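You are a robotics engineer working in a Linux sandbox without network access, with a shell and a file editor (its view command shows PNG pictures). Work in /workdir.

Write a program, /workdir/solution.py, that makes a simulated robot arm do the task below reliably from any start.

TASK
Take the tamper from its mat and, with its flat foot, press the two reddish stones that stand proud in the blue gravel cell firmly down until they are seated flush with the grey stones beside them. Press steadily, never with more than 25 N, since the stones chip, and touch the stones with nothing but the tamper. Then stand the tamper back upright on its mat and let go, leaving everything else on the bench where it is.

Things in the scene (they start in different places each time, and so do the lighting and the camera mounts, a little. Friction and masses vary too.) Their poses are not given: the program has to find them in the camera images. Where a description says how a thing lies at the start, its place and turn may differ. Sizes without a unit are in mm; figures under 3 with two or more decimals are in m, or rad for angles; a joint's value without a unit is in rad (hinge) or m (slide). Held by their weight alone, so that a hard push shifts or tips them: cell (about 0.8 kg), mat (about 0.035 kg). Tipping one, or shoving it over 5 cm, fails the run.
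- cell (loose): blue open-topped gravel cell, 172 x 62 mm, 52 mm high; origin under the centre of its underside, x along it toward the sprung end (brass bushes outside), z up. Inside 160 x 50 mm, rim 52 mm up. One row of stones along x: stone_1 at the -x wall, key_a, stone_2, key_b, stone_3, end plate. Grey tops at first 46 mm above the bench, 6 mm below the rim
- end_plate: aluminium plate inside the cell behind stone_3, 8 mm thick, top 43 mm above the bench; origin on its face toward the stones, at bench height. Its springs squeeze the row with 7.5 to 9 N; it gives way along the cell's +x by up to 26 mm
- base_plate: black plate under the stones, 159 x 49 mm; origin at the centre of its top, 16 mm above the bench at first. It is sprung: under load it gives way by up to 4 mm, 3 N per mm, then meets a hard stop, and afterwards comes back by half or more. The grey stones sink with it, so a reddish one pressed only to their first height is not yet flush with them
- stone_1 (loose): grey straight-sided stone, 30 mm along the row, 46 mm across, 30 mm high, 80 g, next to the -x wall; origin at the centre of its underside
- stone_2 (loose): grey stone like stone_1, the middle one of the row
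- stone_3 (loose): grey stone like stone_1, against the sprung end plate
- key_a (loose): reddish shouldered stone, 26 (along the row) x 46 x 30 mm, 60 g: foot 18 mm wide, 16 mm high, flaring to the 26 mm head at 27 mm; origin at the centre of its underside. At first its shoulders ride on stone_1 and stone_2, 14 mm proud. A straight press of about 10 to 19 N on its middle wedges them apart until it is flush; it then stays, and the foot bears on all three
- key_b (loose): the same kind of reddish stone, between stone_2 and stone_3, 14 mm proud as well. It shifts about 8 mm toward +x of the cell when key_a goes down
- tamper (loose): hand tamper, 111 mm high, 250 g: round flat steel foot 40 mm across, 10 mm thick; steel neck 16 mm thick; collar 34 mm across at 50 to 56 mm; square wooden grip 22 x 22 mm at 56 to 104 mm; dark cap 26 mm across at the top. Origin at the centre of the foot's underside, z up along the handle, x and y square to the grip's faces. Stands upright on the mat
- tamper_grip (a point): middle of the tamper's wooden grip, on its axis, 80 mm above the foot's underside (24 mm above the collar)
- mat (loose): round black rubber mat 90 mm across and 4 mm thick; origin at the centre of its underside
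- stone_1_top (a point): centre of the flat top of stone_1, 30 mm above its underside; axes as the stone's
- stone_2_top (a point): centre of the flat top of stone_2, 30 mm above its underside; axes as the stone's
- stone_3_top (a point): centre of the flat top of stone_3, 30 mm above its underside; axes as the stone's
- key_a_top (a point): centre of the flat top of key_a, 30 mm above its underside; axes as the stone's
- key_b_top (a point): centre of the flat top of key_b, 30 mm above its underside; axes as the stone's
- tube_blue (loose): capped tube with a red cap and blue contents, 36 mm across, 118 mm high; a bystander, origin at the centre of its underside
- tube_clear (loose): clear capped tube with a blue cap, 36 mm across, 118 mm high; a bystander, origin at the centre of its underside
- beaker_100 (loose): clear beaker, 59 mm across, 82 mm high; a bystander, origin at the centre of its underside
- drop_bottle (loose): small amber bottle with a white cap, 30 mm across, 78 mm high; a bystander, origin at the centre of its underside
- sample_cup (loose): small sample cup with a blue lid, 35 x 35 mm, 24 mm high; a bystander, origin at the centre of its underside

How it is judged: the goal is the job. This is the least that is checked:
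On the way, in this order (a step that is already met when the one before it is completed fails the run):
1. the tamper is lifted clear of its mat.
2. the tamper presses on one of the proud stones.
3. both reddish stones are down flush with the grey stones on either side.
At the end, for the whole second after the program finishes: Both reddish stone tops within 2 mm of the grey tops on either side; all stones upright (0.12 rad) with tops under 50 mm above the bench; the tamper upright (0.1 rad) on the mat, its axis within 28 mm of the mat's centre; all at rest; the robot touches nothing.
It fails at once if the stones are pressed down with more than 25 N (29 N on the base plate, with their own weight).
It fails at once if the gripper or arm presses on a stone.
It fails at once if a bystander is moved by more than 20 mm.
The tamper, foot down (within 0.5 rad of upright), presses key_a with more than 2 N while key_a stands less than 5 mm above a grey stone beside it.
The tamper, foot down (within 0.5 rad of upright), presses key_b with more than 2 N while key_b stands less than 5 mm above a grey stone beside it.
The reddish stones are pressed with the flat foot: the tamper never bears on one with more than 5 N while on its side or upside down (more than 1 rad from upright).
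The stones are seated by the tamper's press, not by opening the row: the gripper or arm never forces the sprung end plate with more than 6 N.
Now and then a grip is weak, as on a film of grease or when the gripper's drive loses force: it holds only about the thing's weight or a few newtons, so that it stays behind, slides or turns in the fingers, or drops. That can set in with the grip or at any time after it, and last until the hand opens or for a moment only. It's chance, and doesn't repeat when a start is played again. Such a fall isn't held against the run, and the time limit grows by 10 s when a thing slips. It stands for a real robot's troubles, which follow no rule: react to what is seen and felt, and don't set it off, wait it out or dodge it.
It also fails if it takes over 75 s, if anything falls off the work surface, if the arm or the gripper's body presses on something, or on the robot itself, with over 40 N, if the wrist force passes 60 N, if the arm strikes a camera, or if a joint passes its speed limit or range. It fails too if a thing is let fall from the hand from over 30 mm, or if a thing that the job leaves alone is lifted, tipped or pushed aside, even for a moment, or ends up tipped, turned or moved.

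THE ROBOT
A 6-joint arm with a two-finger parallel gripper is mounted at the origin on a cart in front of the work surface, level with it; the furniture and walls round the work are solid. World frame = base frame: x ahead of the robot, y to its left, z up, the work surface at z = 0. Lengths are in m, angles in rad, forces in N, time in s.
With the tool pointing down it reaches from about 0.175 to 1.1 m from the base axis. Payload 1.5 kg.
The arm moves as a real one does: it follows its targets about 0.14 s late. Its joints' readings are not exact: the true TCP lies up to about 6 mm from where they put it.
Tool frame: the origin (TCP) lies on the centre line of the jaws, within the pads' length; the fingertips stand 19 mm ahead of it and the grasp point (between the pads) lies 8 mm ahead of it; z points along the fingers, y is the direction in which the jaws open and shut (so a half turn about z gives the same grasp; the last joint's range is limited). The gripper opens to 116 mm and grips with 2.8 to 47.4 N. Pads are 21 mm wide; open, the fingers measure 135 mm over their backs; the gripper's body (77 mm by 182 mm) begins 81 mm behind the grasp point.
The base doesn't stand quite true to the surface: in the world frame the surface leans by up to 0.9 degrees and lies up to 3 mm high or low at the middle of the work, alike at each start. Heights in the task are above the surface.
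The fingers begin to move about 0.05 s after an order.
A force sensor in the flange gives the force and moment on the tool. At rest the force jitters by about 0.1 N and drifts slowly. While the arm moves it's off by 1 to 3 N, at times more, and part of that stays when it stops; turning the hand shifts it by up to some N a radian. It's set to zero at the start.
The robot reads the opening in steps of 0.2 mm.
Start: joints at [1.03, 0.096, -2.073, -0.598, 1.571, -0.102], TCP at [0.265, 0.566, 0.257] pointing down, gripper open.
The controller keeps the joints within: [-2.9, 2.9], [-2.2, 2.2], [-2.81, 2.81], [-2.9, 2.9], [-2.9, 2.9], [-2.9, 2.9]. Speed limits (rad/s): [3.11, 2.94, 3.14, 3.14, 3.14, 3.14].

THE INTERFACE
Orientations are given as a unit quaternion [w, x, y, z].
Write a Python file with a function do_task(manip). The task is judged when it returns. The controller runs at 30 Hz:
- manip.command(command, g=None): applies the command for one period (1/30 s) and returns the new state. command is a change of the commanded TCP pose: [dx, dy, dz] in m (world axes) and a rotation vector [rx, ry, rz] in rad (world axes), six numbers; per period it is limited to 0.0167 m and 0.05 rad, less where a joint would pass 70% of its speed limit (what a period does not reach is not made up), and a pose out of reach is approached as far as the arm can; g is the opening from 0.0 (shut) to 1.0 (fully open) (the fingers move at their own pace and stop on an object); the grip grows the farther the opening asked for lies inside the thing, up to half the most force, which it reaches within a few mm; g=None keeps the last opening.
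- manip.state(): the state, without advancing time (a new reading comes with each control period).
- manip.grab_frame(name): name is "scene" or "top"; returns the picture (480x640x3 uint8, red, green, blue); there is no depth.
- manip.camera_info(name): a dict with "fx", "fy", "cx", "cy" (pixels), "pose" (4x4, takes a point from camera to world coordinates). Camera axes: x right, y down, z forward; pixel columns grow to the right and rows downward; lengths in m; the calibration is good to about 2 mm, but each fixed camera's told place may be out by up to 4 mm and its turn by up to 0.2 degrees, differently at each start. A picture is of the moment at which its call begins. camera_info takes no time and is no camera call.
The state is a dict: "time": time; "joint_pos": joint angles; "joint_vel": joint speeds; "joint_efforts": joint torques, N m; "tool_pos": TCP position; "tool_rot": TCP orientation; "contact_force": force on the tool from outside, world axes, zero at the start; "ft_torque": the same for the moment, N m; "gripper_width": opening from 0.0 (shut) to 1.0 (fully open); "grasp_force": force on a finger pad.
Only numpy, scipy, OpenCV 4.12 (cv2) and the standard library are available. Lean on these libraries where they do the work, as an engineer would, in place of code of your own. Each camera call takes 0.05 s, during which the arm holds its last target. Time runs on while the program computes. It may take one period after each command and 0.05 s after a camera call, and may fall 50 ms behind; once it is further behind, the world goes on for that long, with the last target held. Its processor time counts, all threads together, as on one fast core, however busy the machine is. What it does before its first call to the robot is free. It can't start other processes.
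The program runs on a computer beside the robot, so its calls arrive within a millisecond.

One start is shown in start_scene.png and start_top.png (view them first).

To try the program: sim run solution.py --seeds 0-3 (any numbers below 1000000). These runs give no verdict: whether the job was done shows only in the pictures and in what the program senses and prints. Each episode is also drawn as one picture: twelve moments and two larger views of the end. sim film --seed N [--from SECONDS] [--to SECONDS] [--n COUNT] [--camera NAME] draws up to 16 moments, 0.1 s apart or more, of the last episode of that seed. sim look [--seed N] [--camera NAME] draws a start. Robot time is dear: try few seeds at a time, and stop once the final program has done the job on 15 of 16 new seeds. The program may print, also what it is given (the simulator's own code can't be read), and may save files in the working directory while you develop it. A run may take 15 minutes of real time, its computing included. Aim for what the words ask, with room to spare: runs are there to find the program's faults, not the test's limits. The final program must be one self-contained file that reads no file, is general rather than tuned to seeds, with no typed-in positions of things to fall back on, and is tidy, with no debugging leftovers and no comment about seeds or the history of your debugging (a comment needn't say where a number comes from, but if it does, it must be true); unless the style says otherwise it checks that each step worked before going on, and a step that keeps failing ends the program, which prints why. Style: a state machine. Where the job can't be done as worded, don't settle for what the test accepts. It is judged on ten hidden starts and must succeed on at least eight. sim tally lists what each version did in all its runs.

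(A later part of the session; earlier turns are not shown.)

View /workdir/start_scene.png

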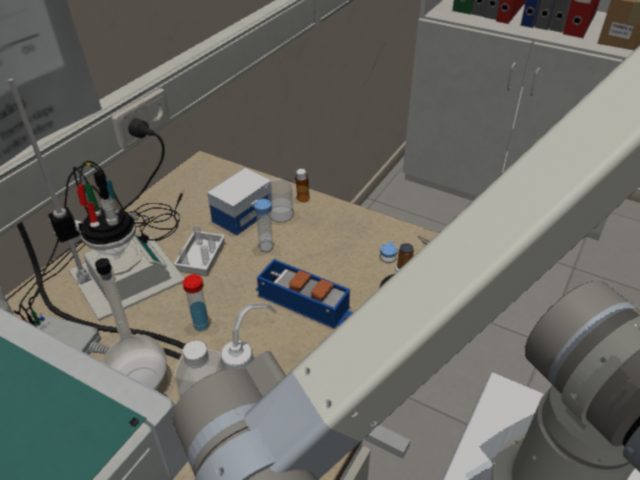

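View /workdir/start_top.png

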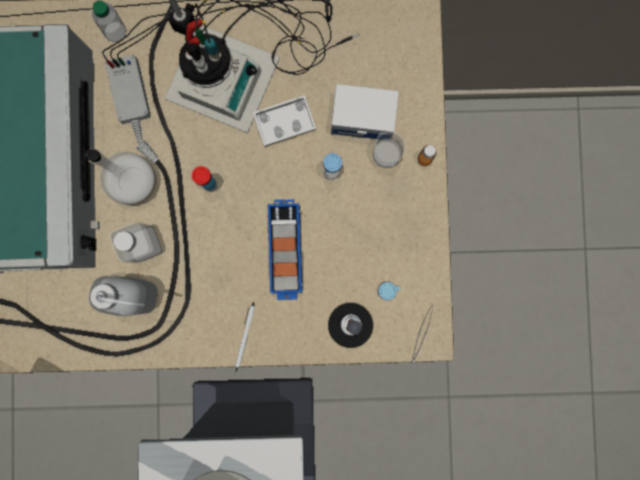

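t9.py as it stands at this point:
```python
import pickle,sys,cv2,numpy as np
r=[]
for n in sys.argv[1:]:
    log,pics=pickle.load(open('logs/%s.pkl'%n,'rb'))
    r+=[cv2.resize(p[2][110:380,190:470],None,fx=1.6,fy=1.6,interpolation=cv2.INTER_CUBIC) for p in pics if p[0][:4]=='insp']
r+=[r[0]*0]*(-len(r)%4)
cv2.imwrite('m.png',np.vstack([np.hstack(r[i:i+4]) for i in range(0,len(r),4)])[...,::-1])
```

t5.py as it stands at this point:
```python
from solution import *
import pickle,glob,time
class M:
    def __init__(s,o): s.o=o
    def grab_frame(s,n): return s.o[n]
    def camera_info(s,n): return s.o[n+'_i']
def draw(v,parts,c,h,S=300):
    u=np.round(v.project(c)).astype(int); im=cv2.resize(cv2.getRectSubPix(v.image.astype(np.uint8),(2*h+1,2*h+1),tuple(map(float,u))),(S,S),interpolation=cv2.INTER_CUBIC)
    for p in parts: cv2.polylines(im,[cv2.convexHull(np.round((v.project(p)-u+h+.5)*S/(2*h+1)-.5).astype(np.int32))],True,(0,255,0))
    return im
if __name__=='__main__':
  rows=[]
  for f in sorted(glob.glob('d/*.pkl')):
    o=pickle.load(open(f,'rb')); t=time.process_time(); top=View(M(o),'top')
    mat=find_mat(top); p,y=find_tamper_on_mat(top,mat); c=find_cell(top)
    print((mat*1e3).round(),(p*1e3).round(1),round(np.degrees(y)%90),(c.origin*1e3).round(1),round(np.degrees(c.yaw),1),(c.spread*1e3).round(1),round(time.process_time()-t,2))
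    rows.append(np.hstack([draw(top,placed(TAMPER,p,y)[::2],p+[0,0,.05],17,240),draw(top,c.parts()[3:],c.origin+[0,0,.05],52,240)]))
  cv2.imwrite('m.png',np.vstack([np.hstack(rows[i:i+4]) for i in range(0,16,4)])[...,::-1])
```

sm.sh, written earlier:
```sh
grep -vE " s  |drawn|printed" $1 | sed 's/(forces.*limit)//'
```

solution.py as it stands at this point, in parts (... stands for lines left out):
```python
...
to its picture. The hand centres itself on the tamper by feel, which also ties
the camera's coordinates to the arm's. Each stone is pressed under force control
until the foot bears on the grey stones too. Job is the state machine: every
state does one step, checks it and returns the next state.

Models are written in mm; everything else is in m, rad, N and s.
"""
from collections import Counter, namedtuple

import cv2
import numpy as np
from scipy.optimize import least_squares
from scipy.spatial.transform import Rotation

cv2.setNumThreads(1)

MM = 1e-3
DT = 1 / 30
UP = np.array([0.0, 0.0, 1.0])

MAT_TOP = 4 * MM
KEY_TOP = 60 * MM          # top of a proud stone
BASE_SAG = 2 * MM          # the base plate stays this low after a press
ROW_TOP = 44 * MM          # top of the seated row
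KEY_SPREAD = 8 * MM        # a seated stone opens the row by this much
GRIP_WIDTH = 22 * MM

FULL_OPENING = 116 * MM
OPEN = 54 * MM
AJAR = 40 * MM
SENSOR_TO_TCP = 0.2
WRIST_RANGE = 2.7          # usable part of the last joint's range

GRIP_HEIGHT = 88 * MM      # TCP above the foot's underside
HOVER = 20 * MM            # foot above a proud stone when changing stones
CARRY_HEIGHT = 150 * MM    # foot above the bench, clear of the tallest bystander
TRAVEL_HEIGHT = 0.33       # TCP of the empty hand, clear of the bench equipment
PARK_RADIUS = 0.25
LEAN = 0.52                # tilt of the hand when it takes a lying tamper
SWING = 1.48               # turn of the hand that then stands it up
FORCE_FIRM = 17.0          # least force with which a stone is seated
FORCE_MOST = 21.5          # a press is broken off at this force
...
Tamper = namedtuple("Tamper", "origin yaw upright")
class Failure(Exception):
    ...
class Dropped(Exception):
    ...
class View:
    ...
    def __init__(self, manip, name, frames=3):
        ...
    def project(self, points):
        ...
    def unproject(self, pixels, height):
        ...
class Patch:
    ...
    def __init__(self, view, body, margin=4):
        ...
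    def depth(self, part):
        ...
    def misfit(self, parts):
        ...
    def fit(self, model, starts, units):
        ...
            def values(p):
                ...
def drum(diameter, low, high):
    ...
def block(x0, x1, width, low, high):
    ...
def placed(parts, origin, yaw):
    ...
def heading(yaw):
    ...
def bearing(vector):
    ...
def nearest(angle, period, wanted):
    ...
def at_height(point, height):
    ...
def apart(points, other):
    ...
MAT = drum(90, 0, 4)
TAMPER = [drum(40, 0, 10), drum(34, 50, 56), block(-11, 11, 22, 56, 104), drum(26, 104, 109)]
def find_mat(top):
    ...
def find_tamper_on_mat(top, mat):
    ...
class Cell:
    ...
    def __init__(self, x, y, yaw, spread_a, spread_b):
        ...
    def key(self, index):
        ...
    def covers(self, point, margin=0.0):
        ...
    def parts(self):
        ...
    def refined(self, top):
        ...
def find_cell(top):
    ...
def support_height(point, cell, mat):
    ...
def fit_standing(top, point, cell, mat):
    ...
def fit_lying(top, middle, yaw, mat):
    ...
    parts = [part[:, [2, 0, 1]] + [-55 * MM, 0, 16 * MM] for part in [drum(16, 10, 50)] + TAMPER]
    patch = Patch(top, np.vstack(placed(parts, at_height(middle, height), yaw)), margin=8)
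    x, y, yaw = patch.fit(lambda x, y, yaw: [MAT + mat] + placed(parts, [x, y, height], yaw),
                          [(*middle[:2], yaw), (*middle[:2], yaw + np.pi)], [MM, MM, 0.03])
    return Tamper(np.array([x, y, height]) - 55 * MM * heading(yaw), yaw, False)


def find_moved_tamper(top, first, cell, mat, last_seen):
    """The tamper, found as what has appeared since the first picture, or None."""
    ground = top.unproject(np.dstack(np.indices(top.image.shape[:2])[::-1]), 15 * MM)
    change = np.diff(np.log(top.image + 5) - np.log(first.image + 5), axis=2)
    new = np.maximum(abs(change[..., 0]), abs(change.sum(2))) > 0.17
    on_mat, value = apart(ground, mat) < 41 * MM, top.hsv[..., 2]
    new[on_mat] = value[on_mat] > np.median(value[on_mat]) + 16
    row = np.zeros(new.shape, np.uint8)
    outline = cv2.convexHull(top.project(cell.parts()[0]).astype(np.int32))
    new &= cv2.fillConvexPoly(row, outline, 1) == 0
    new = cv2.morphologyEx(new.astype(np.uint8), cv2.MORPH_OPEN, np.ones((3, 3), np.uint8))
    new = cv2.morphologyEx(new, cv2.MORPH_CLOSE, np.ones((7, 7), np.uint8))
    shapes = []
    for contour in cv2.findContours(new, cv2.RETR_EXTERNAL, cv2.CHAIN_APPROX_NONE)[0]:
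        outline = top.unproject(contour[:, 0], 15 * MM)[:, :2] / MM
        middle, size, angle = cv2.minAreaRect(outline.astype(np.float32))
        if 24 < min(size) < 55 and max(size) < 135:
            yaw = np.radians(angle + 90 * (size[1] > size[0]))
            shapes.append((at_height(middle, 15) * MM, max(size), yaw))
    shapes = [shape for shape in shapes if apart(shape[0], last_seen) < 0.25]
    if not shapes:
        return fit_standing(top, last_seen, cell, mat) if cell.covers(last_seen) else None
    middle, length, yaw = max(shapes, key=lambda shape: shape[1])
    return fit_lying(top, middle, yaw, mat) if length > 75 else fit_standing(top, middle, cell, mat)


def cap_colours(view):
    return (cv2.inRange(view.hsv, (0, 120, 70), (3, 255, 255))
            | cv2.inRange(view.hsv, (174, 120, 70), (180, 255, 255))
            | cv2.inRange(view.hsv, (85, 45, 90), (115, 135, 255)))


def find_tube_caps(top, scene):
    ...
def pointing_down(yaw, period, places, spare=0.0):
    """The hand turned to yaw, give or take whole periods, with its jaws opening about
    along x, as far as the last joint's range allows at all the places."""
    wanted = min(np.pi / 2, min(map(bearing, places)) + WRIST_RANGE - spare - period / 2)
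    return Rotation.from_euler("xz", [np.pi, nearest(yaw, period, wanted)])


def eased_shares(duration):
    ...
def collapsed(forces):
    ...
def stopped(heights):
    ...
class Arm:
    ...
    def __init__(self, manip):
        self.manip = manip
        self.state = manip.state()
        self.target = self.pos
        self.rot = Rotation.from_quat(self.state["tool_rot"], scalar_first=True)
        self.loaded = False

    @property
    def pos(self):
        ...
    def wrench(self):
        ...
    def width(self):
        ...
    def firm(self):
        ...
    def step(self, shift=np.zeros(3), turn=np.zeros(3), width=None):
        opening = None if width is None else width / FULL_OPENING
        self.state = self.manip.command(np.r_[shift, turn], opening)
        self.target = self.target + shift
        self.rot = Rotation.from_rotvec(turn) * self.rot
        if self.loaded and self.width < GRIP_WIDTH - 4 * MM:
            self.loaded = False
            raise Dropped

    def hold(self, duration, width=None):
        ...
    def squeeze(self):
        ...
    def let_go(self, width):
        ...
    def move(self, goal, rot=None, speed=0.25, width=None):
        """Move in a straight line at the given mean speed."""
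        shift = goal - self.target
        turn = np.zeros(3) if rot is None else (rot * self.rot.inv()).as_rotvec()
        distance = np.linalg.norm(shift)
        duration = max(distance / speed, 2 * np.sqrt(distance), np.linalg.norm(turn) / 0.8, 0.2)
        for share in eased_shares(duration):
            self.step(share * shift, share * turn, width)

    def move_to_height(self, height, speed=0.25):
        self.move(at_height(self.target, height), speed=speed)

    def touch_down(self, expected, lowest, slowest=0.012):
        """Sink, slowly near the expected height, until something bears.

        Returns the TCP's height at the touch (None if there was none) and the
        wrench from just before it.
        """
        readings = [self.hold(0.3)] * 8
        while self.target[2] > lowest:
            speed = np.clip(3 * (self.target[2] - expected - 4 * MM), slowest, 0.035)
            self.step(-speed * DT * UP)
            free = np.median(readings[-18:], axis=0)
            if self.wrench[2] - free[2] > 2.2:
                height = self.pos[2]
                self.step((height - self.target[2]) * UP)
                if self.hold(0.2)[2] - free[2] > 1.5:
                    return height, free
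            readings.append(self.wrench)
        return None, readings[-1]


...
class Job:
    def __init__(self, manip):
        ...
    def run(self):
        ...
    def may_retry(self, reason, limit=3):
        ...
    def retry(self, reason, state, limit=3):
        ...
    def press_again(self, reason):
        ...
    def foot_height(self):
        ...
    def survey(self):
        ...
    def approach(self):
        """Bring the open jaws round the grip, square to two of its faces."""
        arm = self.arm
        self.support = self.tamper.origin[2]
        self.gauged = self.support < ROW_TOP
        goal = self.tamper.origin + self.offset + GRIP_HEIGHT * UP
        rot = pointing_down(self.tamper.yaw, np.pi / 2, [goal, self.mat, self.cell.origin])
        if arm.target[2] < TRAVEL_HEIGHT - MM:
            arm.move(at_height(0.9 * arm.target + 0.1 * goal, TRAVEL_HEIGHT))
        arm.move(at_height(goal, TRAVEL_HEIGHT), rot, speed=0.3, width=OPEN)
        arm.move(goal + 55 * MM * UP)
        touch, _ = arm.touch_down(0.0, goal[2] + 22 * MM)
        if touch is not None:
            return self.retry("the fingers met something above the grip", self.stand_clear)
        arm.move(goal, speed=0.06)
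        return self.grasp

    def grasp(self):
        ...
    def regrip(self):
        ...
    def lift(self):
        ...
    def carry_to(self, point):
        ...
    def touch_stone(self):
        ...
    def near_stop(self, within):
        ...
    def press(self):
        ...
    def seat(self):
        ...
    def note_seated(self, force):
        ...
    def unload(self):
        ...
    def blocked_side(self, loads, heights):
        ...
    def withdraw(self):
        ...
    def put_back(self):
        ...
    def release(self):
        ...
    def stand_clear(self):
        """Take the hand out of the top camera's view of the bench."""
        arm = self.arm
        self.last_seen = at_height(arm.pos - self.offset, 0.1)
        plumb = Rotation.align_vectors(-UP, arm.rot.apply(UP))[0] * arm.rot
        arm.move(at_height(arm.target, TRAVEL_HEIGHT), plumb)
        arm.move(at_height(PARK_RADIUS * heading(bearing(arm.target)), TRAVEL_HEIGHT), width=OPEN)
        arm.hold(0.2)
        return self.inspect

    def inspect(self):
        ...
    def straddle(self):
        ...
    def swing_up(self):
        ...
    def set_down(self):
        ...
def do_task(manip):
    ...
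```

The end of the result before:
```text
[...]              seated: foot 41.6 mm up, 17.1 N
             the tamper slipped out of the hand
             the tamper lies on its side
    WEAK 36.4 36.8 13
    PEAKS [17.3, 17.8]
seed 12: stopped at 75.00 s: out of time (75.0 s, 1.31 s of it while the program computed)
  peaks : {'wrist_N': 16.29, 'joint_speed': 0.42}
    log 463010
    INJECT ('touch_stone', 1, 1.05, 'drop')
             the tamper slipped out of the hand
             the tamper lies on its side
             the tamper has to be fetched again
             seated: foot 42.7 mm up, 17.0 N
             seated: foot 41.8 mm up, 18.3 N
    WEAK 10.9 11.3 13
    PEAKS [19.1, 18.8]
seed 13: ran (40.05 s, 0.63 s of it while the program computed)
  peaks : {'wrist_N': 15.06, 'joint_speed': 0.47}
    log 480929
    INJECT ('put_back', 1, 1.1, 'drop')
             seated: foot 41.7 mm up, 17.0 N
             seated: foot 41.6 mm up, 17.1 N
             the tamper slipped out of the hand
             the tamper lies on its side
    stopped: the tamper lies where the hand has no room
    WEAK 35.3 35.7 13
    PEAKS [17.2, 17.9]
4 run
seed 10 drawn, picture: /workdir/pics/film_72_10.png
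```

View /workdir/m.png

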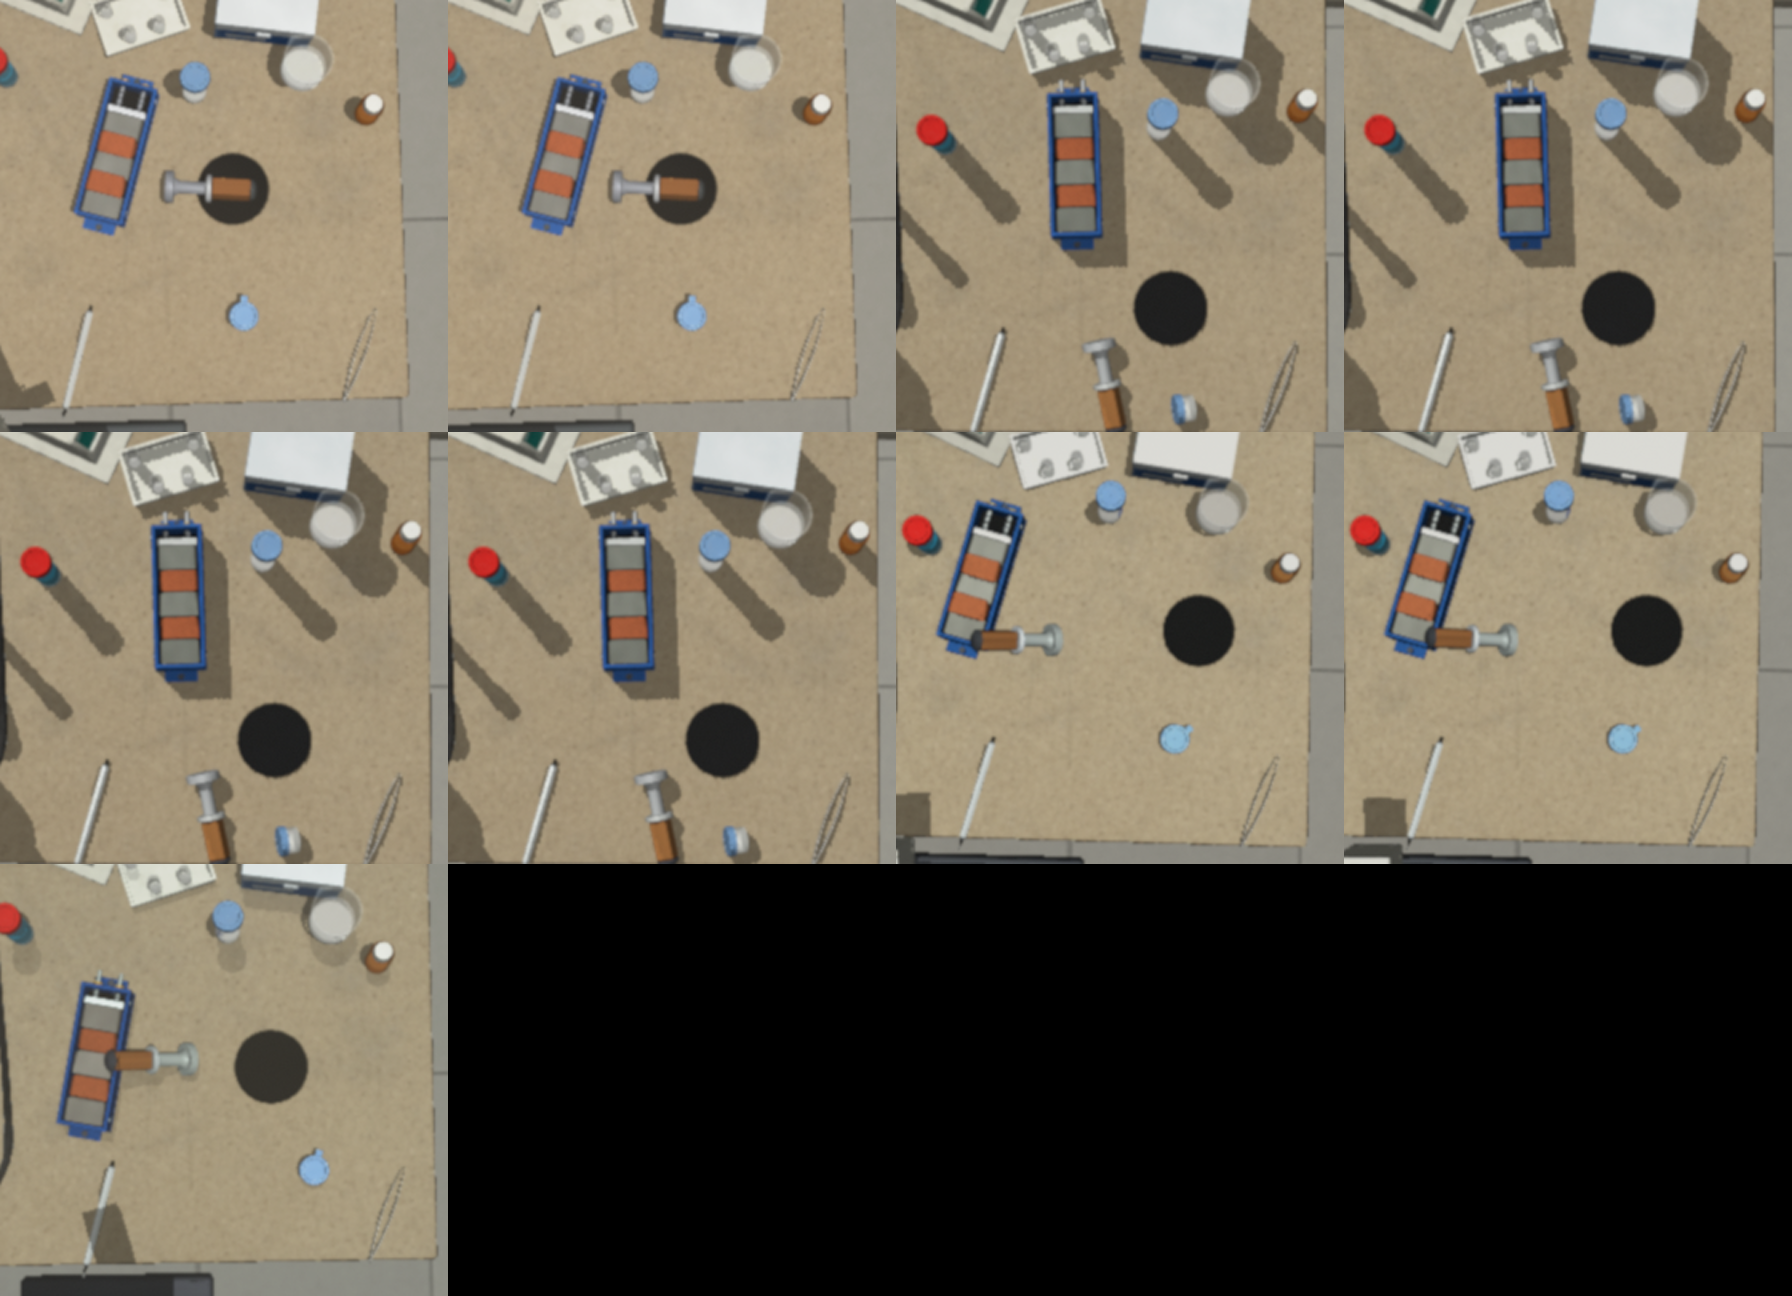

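```bash
cd /workdir; grep -E "^seed|s  |  the " r.txt | grep -v drawn | cut -c1-70 | grep -vE "survey|peaks" | head -90
```

View /workdir/pics/film_72_11.png

```text
seed 10: ran (28.32 s, 1.81 s of it while the program computed)
      0.0 s  approach [264.8 565.7 256.7] w 115.9 gf 0.0
      6.0 s  grasp [ 556.4 -247.    99.7] w 54.0 gf 0.0
      8.8 s  lift [ 556.4 -245.7   92.1] w 21.9 gf 23.6
      9.6 s  touch_stone [ 557.3 -245.9  105.2] w 21.9 gf 23.6
             the tamper slipped out of the hand
     11.1 s  stand_clear [ 562.9 -121.6  241.3] w 16.8 gf 0.0
     13.1 s  inspect [248.2 -41.8 333.7] w 54.0 gf 0.0
             the tamper lies on its side
     13.1 s  straddle [246.6 -42.4 330.7] w 54.0 gf 0.0
     20.3 s  swing_up [401.4 436.   42. ] w 46.0 gf 0.0
             the jaws missed the grip
     21.6 s  release [399.5 434.3  36.4] w 0.7 gf 0.0
     22.7 s  stand_clear [400.3 435.4  80.7] w 54.0 gf 0.0
     25.3 s  inspect [ 69.1 586.1 331. ] w 54.0 gf 0.0
             the tamper is not to be seen
     25.3 s  inspect [ 68.  587.1 330.9] w 54.0 gf 0.0
             the tamper is not to be seen
     25.3 s  inspect [ 67.9 587.2 330.9] w 54.0 gf 0.0
             the tamper is not to be seen
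     25.3 s  inspect [ 67.9 587.2 330.9] w 54.0 gf 0.0
             the tamper is not to be seen
seed 11: stopped at 75.00 s: out of time (75.0 s, 0.46 s of it while t
      0.0 s  approach [264.8 565.7 256.7] w 115.9 gf 0.0
      6.0 s  grasp [ 435.3 -278.    99.7] w 54.0 gf 0.0
      8.7 s  lift [ 442.  -275.8   92.8] w 21.9 gf 23.6
      9.5 s  touch_stone [ 441.9 -275.7  104.6] w 21.9 gf 23.6
     14.2 s  press [ 568.1 -154.9  147.5] w 21.9 gf 23.6
     18.9 s  seat [ 570.4 -155.3  133.5] w 21.9 gf 23.7
     21.8 s  withdraw [ 569.1 -154.8  129.6] w 21.9 gf 23.7
     23.3 s  touch_stone [ 567.3 -154.1  168.1] w 21.9 gf 23.7
     25.8 s  press [ 623.9 -152.5  145.4] w 21.9 gf 23.7
     30.8 s  seat [ 626.  -152.6  132.2] w 21.9 gf 23.7
     33.6 s  withdraw [ 625.4 -152.5  129.2] w 21.9 gf 23.7
     35.1 s  put_back [ 622.8 -150.4  167.7] w 21.9 gf 23.7
             the tamper slipped out of the hand
     36.8 s  stand_clear [ 443.4 -271.2  230.4] w 16.8 gf 0.0
     38.8 s  inspect [ 214.7 -132.   334. ] w 54.0 gf 0.0
             the tamper lies on its side
     38.8 s  straddle [ 213.3 -130.6  330.7] w 54.0 gf 0.0
seed 12: stopped at 75.00 s: out of time (75.0 s, 1.31 s of it while t
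      0.0 s  approach [264.8 565.7 256.7] w 115.9 gf 0.0
      6.3 s  grasp [ 548.5 -316.8   99.7] w 54.0 gf 0.0
      9.0 s  lift [ 551.8 -316.7   94. ] w 22.2 gf 23.4
      9.8 s  touch_stone [ 550.8 -315.9  104. ] w 22.2 gf 23.3
             the tamper slipped out of the hand
     11.3 s  stand_clear [ 566.4 -147.4  242.1] w 16.8 gf 0.0
     13.4 s  inspect [248.2 -42.4 333.7] w 54.0 gf 0.0
             the tamper lies on its side
     13.4 s  straddle [246.5 -42.9 330.8] w 54.0 gf 0.0
     22.9 s  swing_up [ 499.1 -138.7   30.5] w 46.0 gf 0.0
     26.6 s  set_down [ 527.4 -226.8   96.1] w 27.4 gf 23.7
     27.3 s  release [ 528.  -227.9   95.9] w 27.2 gf 23.7
     28.1 s  stand_clear [ 530.9 -232.6  142.4] w 54.0 gf 0.0
     30.8 s  inspect [ 231.2 -100.2  332.6] w 54.0 gf 0.0
             the tamper has to be fetched again
     30.8 s  approach [ 229.3 -100.1  330.7] w 54.0 gf 0.0
     37.4 s  grasp [ 532.8 -233.    95.7] w 54.0 gf 0.0
     39.6 s  lift [ 532.3 -232.7   88.1] w 21.9 gf 23.6
     40.4 s  touch_stone [ 531.5 -232.2  100.1] w 21.9 gf 23.6
     45.2 s  press [574.6 -38.1 146.5] w 21.9 gf 23.6
     55.0 s  seat [576.2 -38.4 132.2] w 21.9 gf 23.6
     55.6 s  withdraw [574.4 -38.1 129.6] w 21.9 gf 23.6
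     57.1 s  touch_stone [571.4 -37.  168.1] w 21.9 gf 23.6
     59.7 s  press [626.7 -52.1 144.4] w 21.9 gf 23.6
     67.6 s  seat [628.3 -52.4 131.5] w 21.9 gf 23.6
     70.5 s  withdraw [627.8 -52.3 128.6] w 21.9 gf 23.6
     72.1 s  put_back [623.4 -52.  167. ] w 21.9 gf 23.6
seed 13: ran (40.05 s, 0.63 s of it while the program computed)
      0.0 s  approach [264.8 565.7 256.7] w 115.9 gf 0.0
      6.1 s  grasp [ 521.2 -270.2   99.7] w 54.0 gf 0.0
      8.4 s  lift [ 520.7 -269.9   92.2] w 21.9 gf 23.6
      9.2 s  touch_stone [ 519.8 -269.3  103.9] w 21.9 gf 23.6
     14.0 s  press [501.5 -45.6 146.5] w 21.9 gf 23.6
     18.3 s  seat [503.6 -46.  133. ] w 21.9 gf 23.5
     21.5 s  withdraw [501.9 -45.7 128.5] w 21.9 gf 23.7
     23.0 s  touch_stone [500.3 -45.3 167. ] w 21.9 gf 23.7
     25.4 s  press [555.3 -56.4 144.6] w 21.9 gf 23.7
     30.0 s  seat [557.4 -56.8 131.9] w 21.9 gf 23.7
     32.6 s  withdraw [556.4 -56.7 128.5] w 21.9 gf 23.7
     34.1 s  put_back [553.7 -56.1 166.9] w 21.9 gf 23.7
             the tamper slipped out of the hand
     35.7 s  stand_clear [ 528.2 -261.2  239.7] w 16.8 gf 0.0
     37.9 s  inspect [ 224.9 -113.   333.7] w 54.0 gf 0.0
             the tamper lies on its side
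     37.9 s  straddle [ 223.6 -112.   330.7] w 54.0 gf 0.0
```

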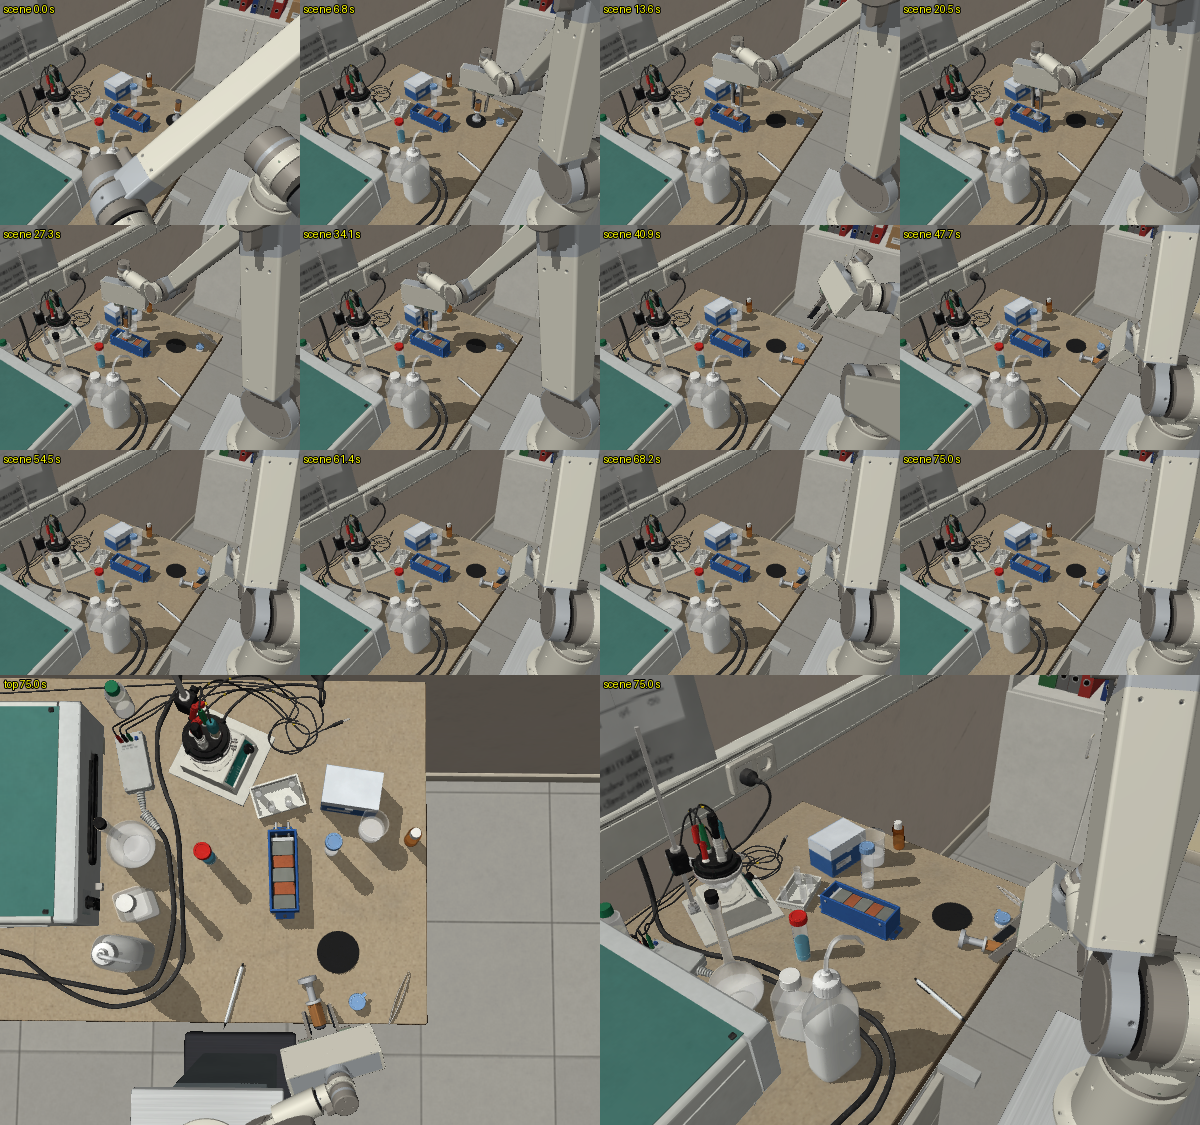

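```bash
cd /workdir; python3 - <<'E'
import pickle,numpy as np,glob
np.set_printoptions(suppress=True,linewidth=200)
log,_=pickle.load(open('logs/469831.pkl','rb'))
for l in [l for l in log if 11<l['time']<18][::6]: print(round(l['time'],1),(l['cmd']*1e3).round(),(l['tool_pos']*1e3).round(),l['joint_pos'].round(2))
Q=[]
for f in glob.glob('logs/*.pkl'):
    log,_=pickle.load(open(f,'rb'))
    if not any(l['tag'][:5]=='strad' for l in log): Q+=[l['joint_pos'] for l in log]
print(np.min(Q,0),np.max(Q,0))
E
```

```text
11.0 [ 561. -106.  238.] [ 563. -138.  241.] [-0.35  0.03 -2.19 -0.65  1.57 -2.34]
11.2 [561. -97. 250.] [ 563. -101.  242.] [-0.29  0.01 -2.2  -0.64  1.57 -2.28]
11.4 [561. -97. 292.] [556. -96. 257.] [-0.28 -0.03 -2.2  -0.58  1.57 -2.27]
11.6 [561. -97. 327.] [559. -96. 301.] [-0.28 -0.08 -2.15 -0.49  1.57 -2.27]
11.8 [551. -96. 330.] [559. -97. 328.] [-0.28 -0.11 -2.12 -0.43  1.57 -2.27]
12.0 [507. -88. 330.] [542. -92. 334.] [-0.28 -0.16 -2.14 -0.42  1.57 -2.28]
12.2 [441. -77. 330.] [489. -82. 333.] [-0.3  -0.29 -2.24 -0.38  1.57 -2.29]
12.4 [367. -64. 330.] [419. -70. 334.] [-0.32 -0.48 -2.36 -0.31  1.57 -2.31]
12.6 [300. -52. 330.] [346. -58. 334.] [-0.35 -0.71 -2.46 -0.18  1.57 -2.34]
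12.8 [256. -44. 330.] [286. -48. 334.] [-0.39 -0.93 -2.53 -0.03  1.57 -2.38]
13.0 [246. -43. 330.] [253. -42. 335.] [-0.42 -1.07 -2.56  0.07  1.57 -2.41]
14.2 [247. -43. 330.] [247. -42. 331.] [-0.43 -1.08 -2.56  0.09  1.57 -2.42]
14.4 [252. -46. 329.] [247. -43. 330.] [-0.43 -1.08 -2.56  0.09  1.57 -2.44]
14.6 [262. -54. 326.] [254. -48. 329.] [-0.45 -1.07 -2.57  0.05  1.58 -2.51]
14.8 [278. -64. 322.] [267. -56. 326.] [-0.47 -1.03 -2.58 -0.01  1.6  -2.64]
15.0 [297. -77. 317.] [283. -67. 321.] [-0.5  -0.98 -2.59 -0.09  1.64 -2.81]
15.2 [319. -92. 311.] [314. -62. 316.] [-0.46 -0.89 -2.59 -0.21  1.65 -2.89]
15.4 [ 344. -109.  305.] [354. -28. 306.] [-0.31 -0.76 -2.59 -0.38  1.66 -2.9 ]
15.6 [ 371. -126.  298.] [392.  18. 297.] [-0.16 -0.63 -2.58 -0.55  1.65 -2.9 ]
15.8 [ 398. -145.  291.] [423.  71. 290.] [-0.02 -0.5  -2.57 -0.73  1.64 -2.9 ]
16.0 [ 425. -163.  283.] [445. 129. 283.] [ 0.12 -0.38 -2.55 -0.89  1.62 -2.9 ]
16.2 [ 452. -181.  277.] [456. 189. 276.] [ 0.25 -0.27 -2.54 -1.05  1.6  -2.9 ]
16.4 [ 477. -198.  270.] [458. 246. 269.] [ 0.36 -0.17 -2.52 -1.2   1.59 -2.9 ]
16.6 [ 500. -213.  264.] [451. 297. 263.] [ 0.46 -0.08 -2.51 -1.33  1.57 -2.9 ]
16.8 [ 519. -226.  259.] [440. 341. 257.] [ 0.55 -0.01 -2.5  -1.43  1.56 -2.9 ]
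17.0 [ 535. -237.  255.] [426. 377. 253.] [ 0.62  0.05 -2.49 -1.52  1.56 -2.9 ]
17.2 [ 547. -245.  252.] [413. 403. 249.] [ 0.67  0.1  -2.48 -1.59  1.56 -2.9 ]
17.4 [ 553. -249.  250.] [405. 424. 250.] [ 0.7   0.13 -2.47 -1.64  1.55 -2.9 ]
17.6 [ 554. -249.  243.] [400. 433. 250.] [ 0.72  0.14 -2.46 -1.66  1.55 -2.9 ]
17.8 [ 554. -249.  197.] [402. 436. 236.] [ 0.72  0.2  -2.46 -1.73  1.55 -2.9 ]
18.0 [ 554. -249.  133.] [402. 436. 181.] [ 0.72  0.36 -2.46 -1.89  1.55 -2.9 ]
[-0.96405412 -1.0867347  -2.5997488  -1.12750236  1.54815693 -2.89860465] [ 1.03051715  0.51304609 -1.80505184  0.09424152  1.5744194  -0.10248044]
```

```bash
cd /workdir; python3 - <<'E'
s=open('solution.py').read()
def rep(a,b):
    global s
    assert s.count(a)==1,(s.count(a),a); s=s.replace(a,b)
def between(a,b,t):
    global s
    i=s.index(a); j=s.index(b,i); s=s[:i]+t+s[j:]
between("        shift = goal - self.target","    def move_to_height",'''        shift = goal - self.target
        distance = np.linalg.norm(shift)
        # Blending Euler angles never turns the hand through the last joint's blind side.
        angles = (self.rot * DOWN).as_euler("xyz")
        change = np.zeros(3) if rot is None else (rot * DOWN).as_euler("xyz") - angles
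        duration = max(distance / speed, 2 * np.sqrt(distance), np.linalg.norm(change) / 0.9, 0.2)
        for share in eased_shares(duration):
            angles = angles + share * change
            turn = Rotation.from_euler("xyz", angles) * DOWN * self.rot.inv()
            self.step(share * shift, turn.as_rotvec(), width)

''')
rep("\nMAT_TOP = 4",'DOWN = Rotation.from_euler("x", np.pi)\n\nMAT_TOP = 4')
rep('Rotation.from_euler("xz", [np.pi, nearest(yaw, period, wanted)])','Rotation.from_euler("z", nearest(yaw, period, wanted)) * DOWN')
rep("WRIST_RANGE = 2.7          # usable part of the last joint's range","WRIST_RANGE = 2.68         # how far the hand may turn left of its bearing from the base")
between("        plumb = ","        arm.hold(0.2)\n        return self.inspect",'''        arm.move_to_height(TRAVEL_HEIGHT)
        park = at_height(PARK_RADIUS * heading(bearing(arm.target)), TRAVEL_HEIGHT)
        yaw = min(bearing(arm.rot.apply([1, 0, 0])), bearing(park) + WRIST_RANGE - 0.4)
        arm.move(park, Rotation.from_euler("z", yaw) * DOWN, width=OPEN)
''')
rep("import Counter, namedtuple","import Counter, deque, namedtuple")
rep("        self.loaded = False\n\n    @property","        self.trail = deque(maxlen=20)   # recent targets\n        self.loaded = False             # whether the jaws should be holding the tamper\n\n    @property")
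rep("        if self.loaded and","""        self.trail.append(self.target)
        if np.linalg.norm(np.array(self.trail) - self.pos, axis=1).min() > 25 * MM:
            raise Failure("the arm does not follow its path")
        if self.loaded and""")
rep('''        while self.target[2] > lowest:
''','''        deadline = self.state["time"] + 8
        while self.target[2] > lowest and self.state["time"] < deadline:
''')
rep('''        touch, _ = arm.touch_down(0.0, goal[2] + 22 * MM)
        if touch is not None:''','''        touch, _ = arm.touch_down(0.0, goal[2] + 22 * MM)
        if touch is not None:''')
open('solution.py','w').write(s)
t=open('inj.txt').read()
i=t.index('MODES='); j=t.index('_cmd=')
t=t[:i]+'''MODES={'469831':('touch_stone',1,1.0,'drop'),'459079':('touch_stone',1,0.9,'drop'),'456166':('rim',0),'453642':('rim',0)}
'''+t[j:]
open('inj.txt','w').write(t)
E
cat solution.py wrap.txt inj.txt > inj.py; sim run inj.py --seeds 8-11 > r.txt; sh sm.sh r.txt; cp $(grep "seed 8 drawn" r.txt | awk '{print $NF}') m2.png;python3 t9.py 469831 459079
```

View /workdir/m.png

View /workdir/m2.png

```text
seed 8: ran (54.74 s, 0.91 s of it while the program computed)
  peaks : {'wrist_N': 19.56, 'joint_speed': 0.42}
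    log 456166
    INJECT ('rim', 0)
             seated: foot 41.8 mm up, 19.5 N
             seated: foot 41.8 mm up, 18.7 N
             row opened by 15.9 mm, tamper 1.4 mm from the mat's centre
    done: both stones are seated and the tamper stands on its mat
    PEAKS [20.1, 19.1]
seed 9: ran (54.72 s, 0.72 s of it while the program computed)
  peaks : {'wrist_N': 18.07, 'joint_speed': 0.37}
    log 453642
    INJECT ('rim', 0)
             seated: foot 42.5 mm up, 19.5 N
             seated: foot 42.3 mm up, 18.0 N
             row opened by 17.1 mm, tamper 0.5 mm from the mat's centre
    done: both stones are seated and the tamper stands on its mat
    PEAKS [20.2, 18.6]
seed 10: ran (75.61 s, 1.99 s of it while the program computed)
  peaks : {'wrist_N': 19.11, 'joint_speed': 0.58}
    log 469831
    INJECT ('touch_stone', 1, 1.0, 'drop')
             the tamper slipped out of the hand
             the tamper lies on its side
             the tamper has to be fetched again
             seated: foot 41.6 mm up, 17.6 N
             seated: foot 41.6 mm up, 17.3 N
             row opened by 16.2 mm, tamper 0.5 mm from the mat's centre
    done: both stones are seated and the tamper stands on its mat
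    WEAK 10.8 11.2 13
    PEAKS [18.5, 18.0]
seed 11: ran (15.62 s, 0.71 s of it while the program computed)
  peaks : {'wrist_N': 4.33, 'joint_speed': 0.5}
    log 459079
    INJECT ('touch_stone', 1, 0.9, 'drop')
             the tamper slipped out of the hand
             the tamper is not to be seen
             the tamper is not to be seen
             the tamper is not to be seen
             the tamper is not to be seen
    stopped: the tamper is not to be seen
    WEAK 10.6 11.0 13
    PEAKS []
4 run
```

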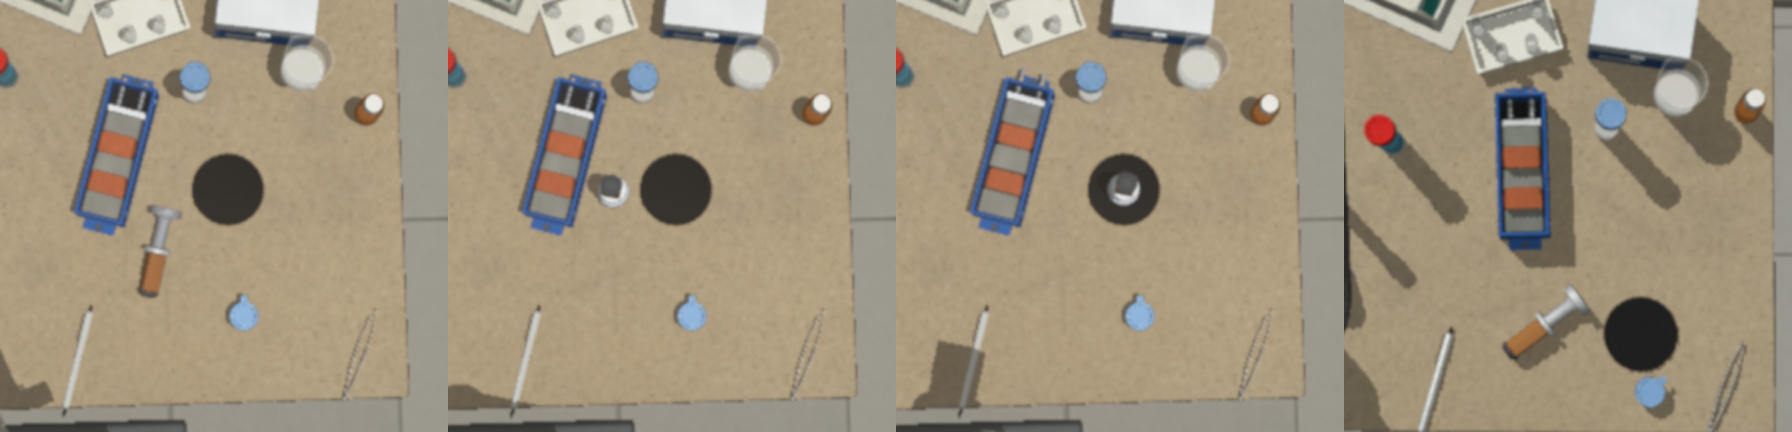

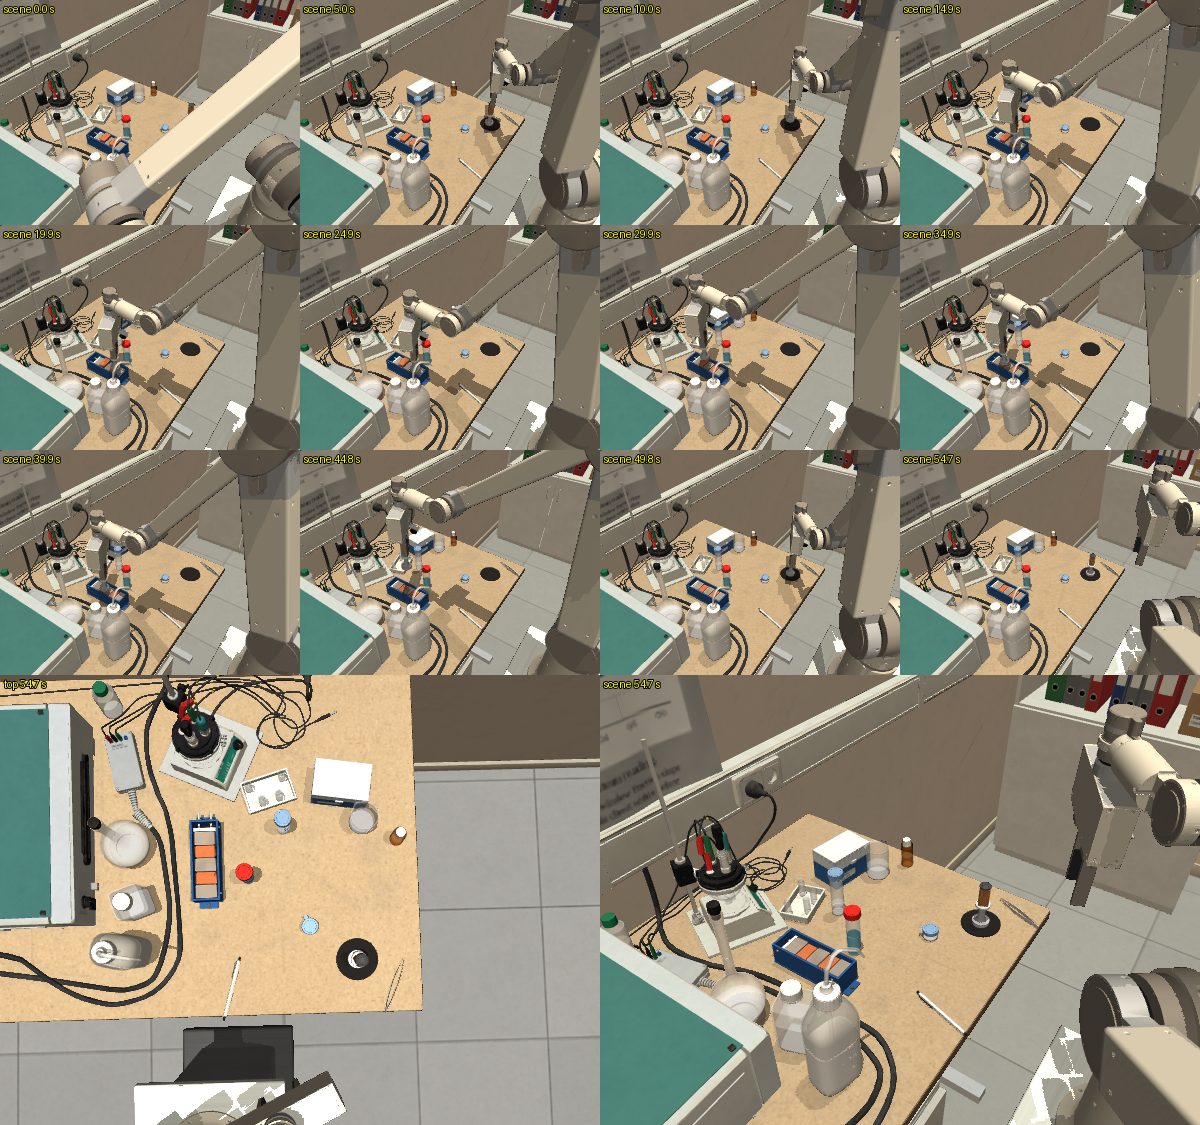

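```bash
cd /workdir; python3 - <<'E'
s=open('solution.py').read()
def between(a,b,t):
    global s
    i=s.index(a); j=s.index(b,i); s=s[:i]+t+s[j:]
between("def find_moved_tamper","def cap_colours",'''def new_things(top, first, cell, mat):
    """Mask of what has appeared outside the cell since the first picture, shadows aside."""
    gain = np.log(top.image + 5) - np.log(first.image + 5)
    tint = np.maximum(abs(gain[..., 0] - gain[..., 1]), abs(gain[..., 0] - gain[..., 2]))
    new = tint > 0.15 + 0.15 * np.clip(-gain[..., 1], 0, 1)
    ground = top.unproject(np.dstack(np.indices(new.shape)[::-1]), MAT_TOP)
    on_mat, value = apart(ground, mat) < 42 * MM, top.hsv[..., 2]
    new[on_mat] = value[on_mat] > np.median(value[on_mat]) + 16
    outline = cv2.convexHull(top.project(cell.parts()[0]).astype(np.int32))
    new = cv2.fillConvexPoly(new.astype(np.uint8), outline, 0)
    new = cv2.morphologyEx(new, cv2.MORPH_OPEN, np.ones((3, 3), np.uint8))
    return cv2.morphologyEx(new, cv2.MORPH_CLOSE, np.ones((7, 7), np.uint8))


def find_moved_tamper(top, first, cell, mat, last_seen):
    """The tamper, standing or lying near where the hand last had it, or None."""
    shapes = []
    new = new_things(top, first, cell, mat)
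    for contour in cv2.findContours(new, cv2.RETR_EXTERNAL, cv2.CHAIN_APPROX_NONE)[0]:
        outline = top.unproject(contour[:, 0], 15 * MM)[:, :2] / MM
        middle, size, angle = cv2.minAreaRect(outline.astype(np.float32))
        middle = at_height(middle, 15) * MM
        if 24 < min(size) < 60 and max(size) < 135 and apart(middle, last_seen) < 0.3:
            if max(size) < 75 and apart(middle, last_seen) < 25 * MM:
                return fit_standing(top, middle, cell, mat)
            shapes.append((middle, max(size), np.radians(angle + 90 * (size[1] > size[0]))))
    if not shapes:
        return fit_standing(top, last_seen, cell, mat) if cell.covers(last_seen) else None
    middle, length, yaw = max(shapes, key=lambda shape: shape[1])
    if length > 75:
        return fit_lying(top, middle, yaw, mat)
    return fit_standing(top, middle, cell, mat)


''')
open('solution.py','w').write(s)
E
cat > t10.py <<'E'
from t5 import *
def V(p): return View(M({'c':p[2],'c_i':p[3]}),'c')
r=[]
for f in sorted(glob.glob('logs/*.pkl')):
    log,pics=pickle.load(open(f,'rb')); first=V(pics[0]); c=find_cell(first); mat=find_mat(first)
    for p in pics:
        if p[0][:4]!='insp': continue
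        top=V(p); prev=[l for l in log if l['time']<=p[4]['time'] and l['tag'][:4] not in('insp','stan')][-1]
        t=find_moved_tamper(top,first,c,mat,at_height(prev['tool_pos'],.1))
        print(f,t and (((t.origin-mat)*1e3).round(),t.upright))
        im=p[2].copy(); im[new_things(top,first,c,mat)>0,1]=255; r.append(im[110:380,190:470])
r+=[r[0]*0]*(-len(r)%7)
cv2.imwrite('m.png',np.vstack([np.hstack(r[i:i+7]) for i in range(0,len(r),7)])[...,::-1])
E
python3 t10.py
```

View /workdir/m.png

```text
logs/451273.pkl (array([ 0., -1.,  4.]), True)
logs/453642.pkl (array([0., 0., 4.]), True)
logs/456166.pkl (array([0., 1., 4.]), True)
logs/456273.pkl (array([ 1., -0.,  4.]), True)
logs/457108.pkl (array([ 1., -0.,  4.]), True)
logs/457344.pkl (array([ 1., -1.,  4.]), True)
logs/459079.pkl None
logs/459468.pkl (array([-0., -1.,  4.]), True)
logs/461365.pkl (array([0., 1., 4.]), True)
logs/463010.pkl (array([-21., 281.,   0.]), False)
logs/463010.pkl (array([-17., 159.,   0.]), False)
logs/466289.pkl (array([1., 0., 4.]), True)
logs/469831.pkl (array([-22.,  77.,   0.]), False)
logs/469831.pkl (array([ 0., 78.,  0.]), True)
logs/469831.pkl (array([-1., -0.,  4.]), True)
logs/478868.pkl (array([ 1., -0.,  4.]), True)
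logs/479301.pkl (array([-0.,  0.,  4.]), True)
logs/480929.pkl (array([12., 89.,  0.]), False)
logs/481525.pkl (array([ 1., -1.,  4.]), True)
logs/481728.pkl (array([-0.,  0.,  4.]), True)
logs/483281.pkl (array([1., 0., 4.]), True)
logs/483312.pkl (array([1., 1., 4.]), True)
```

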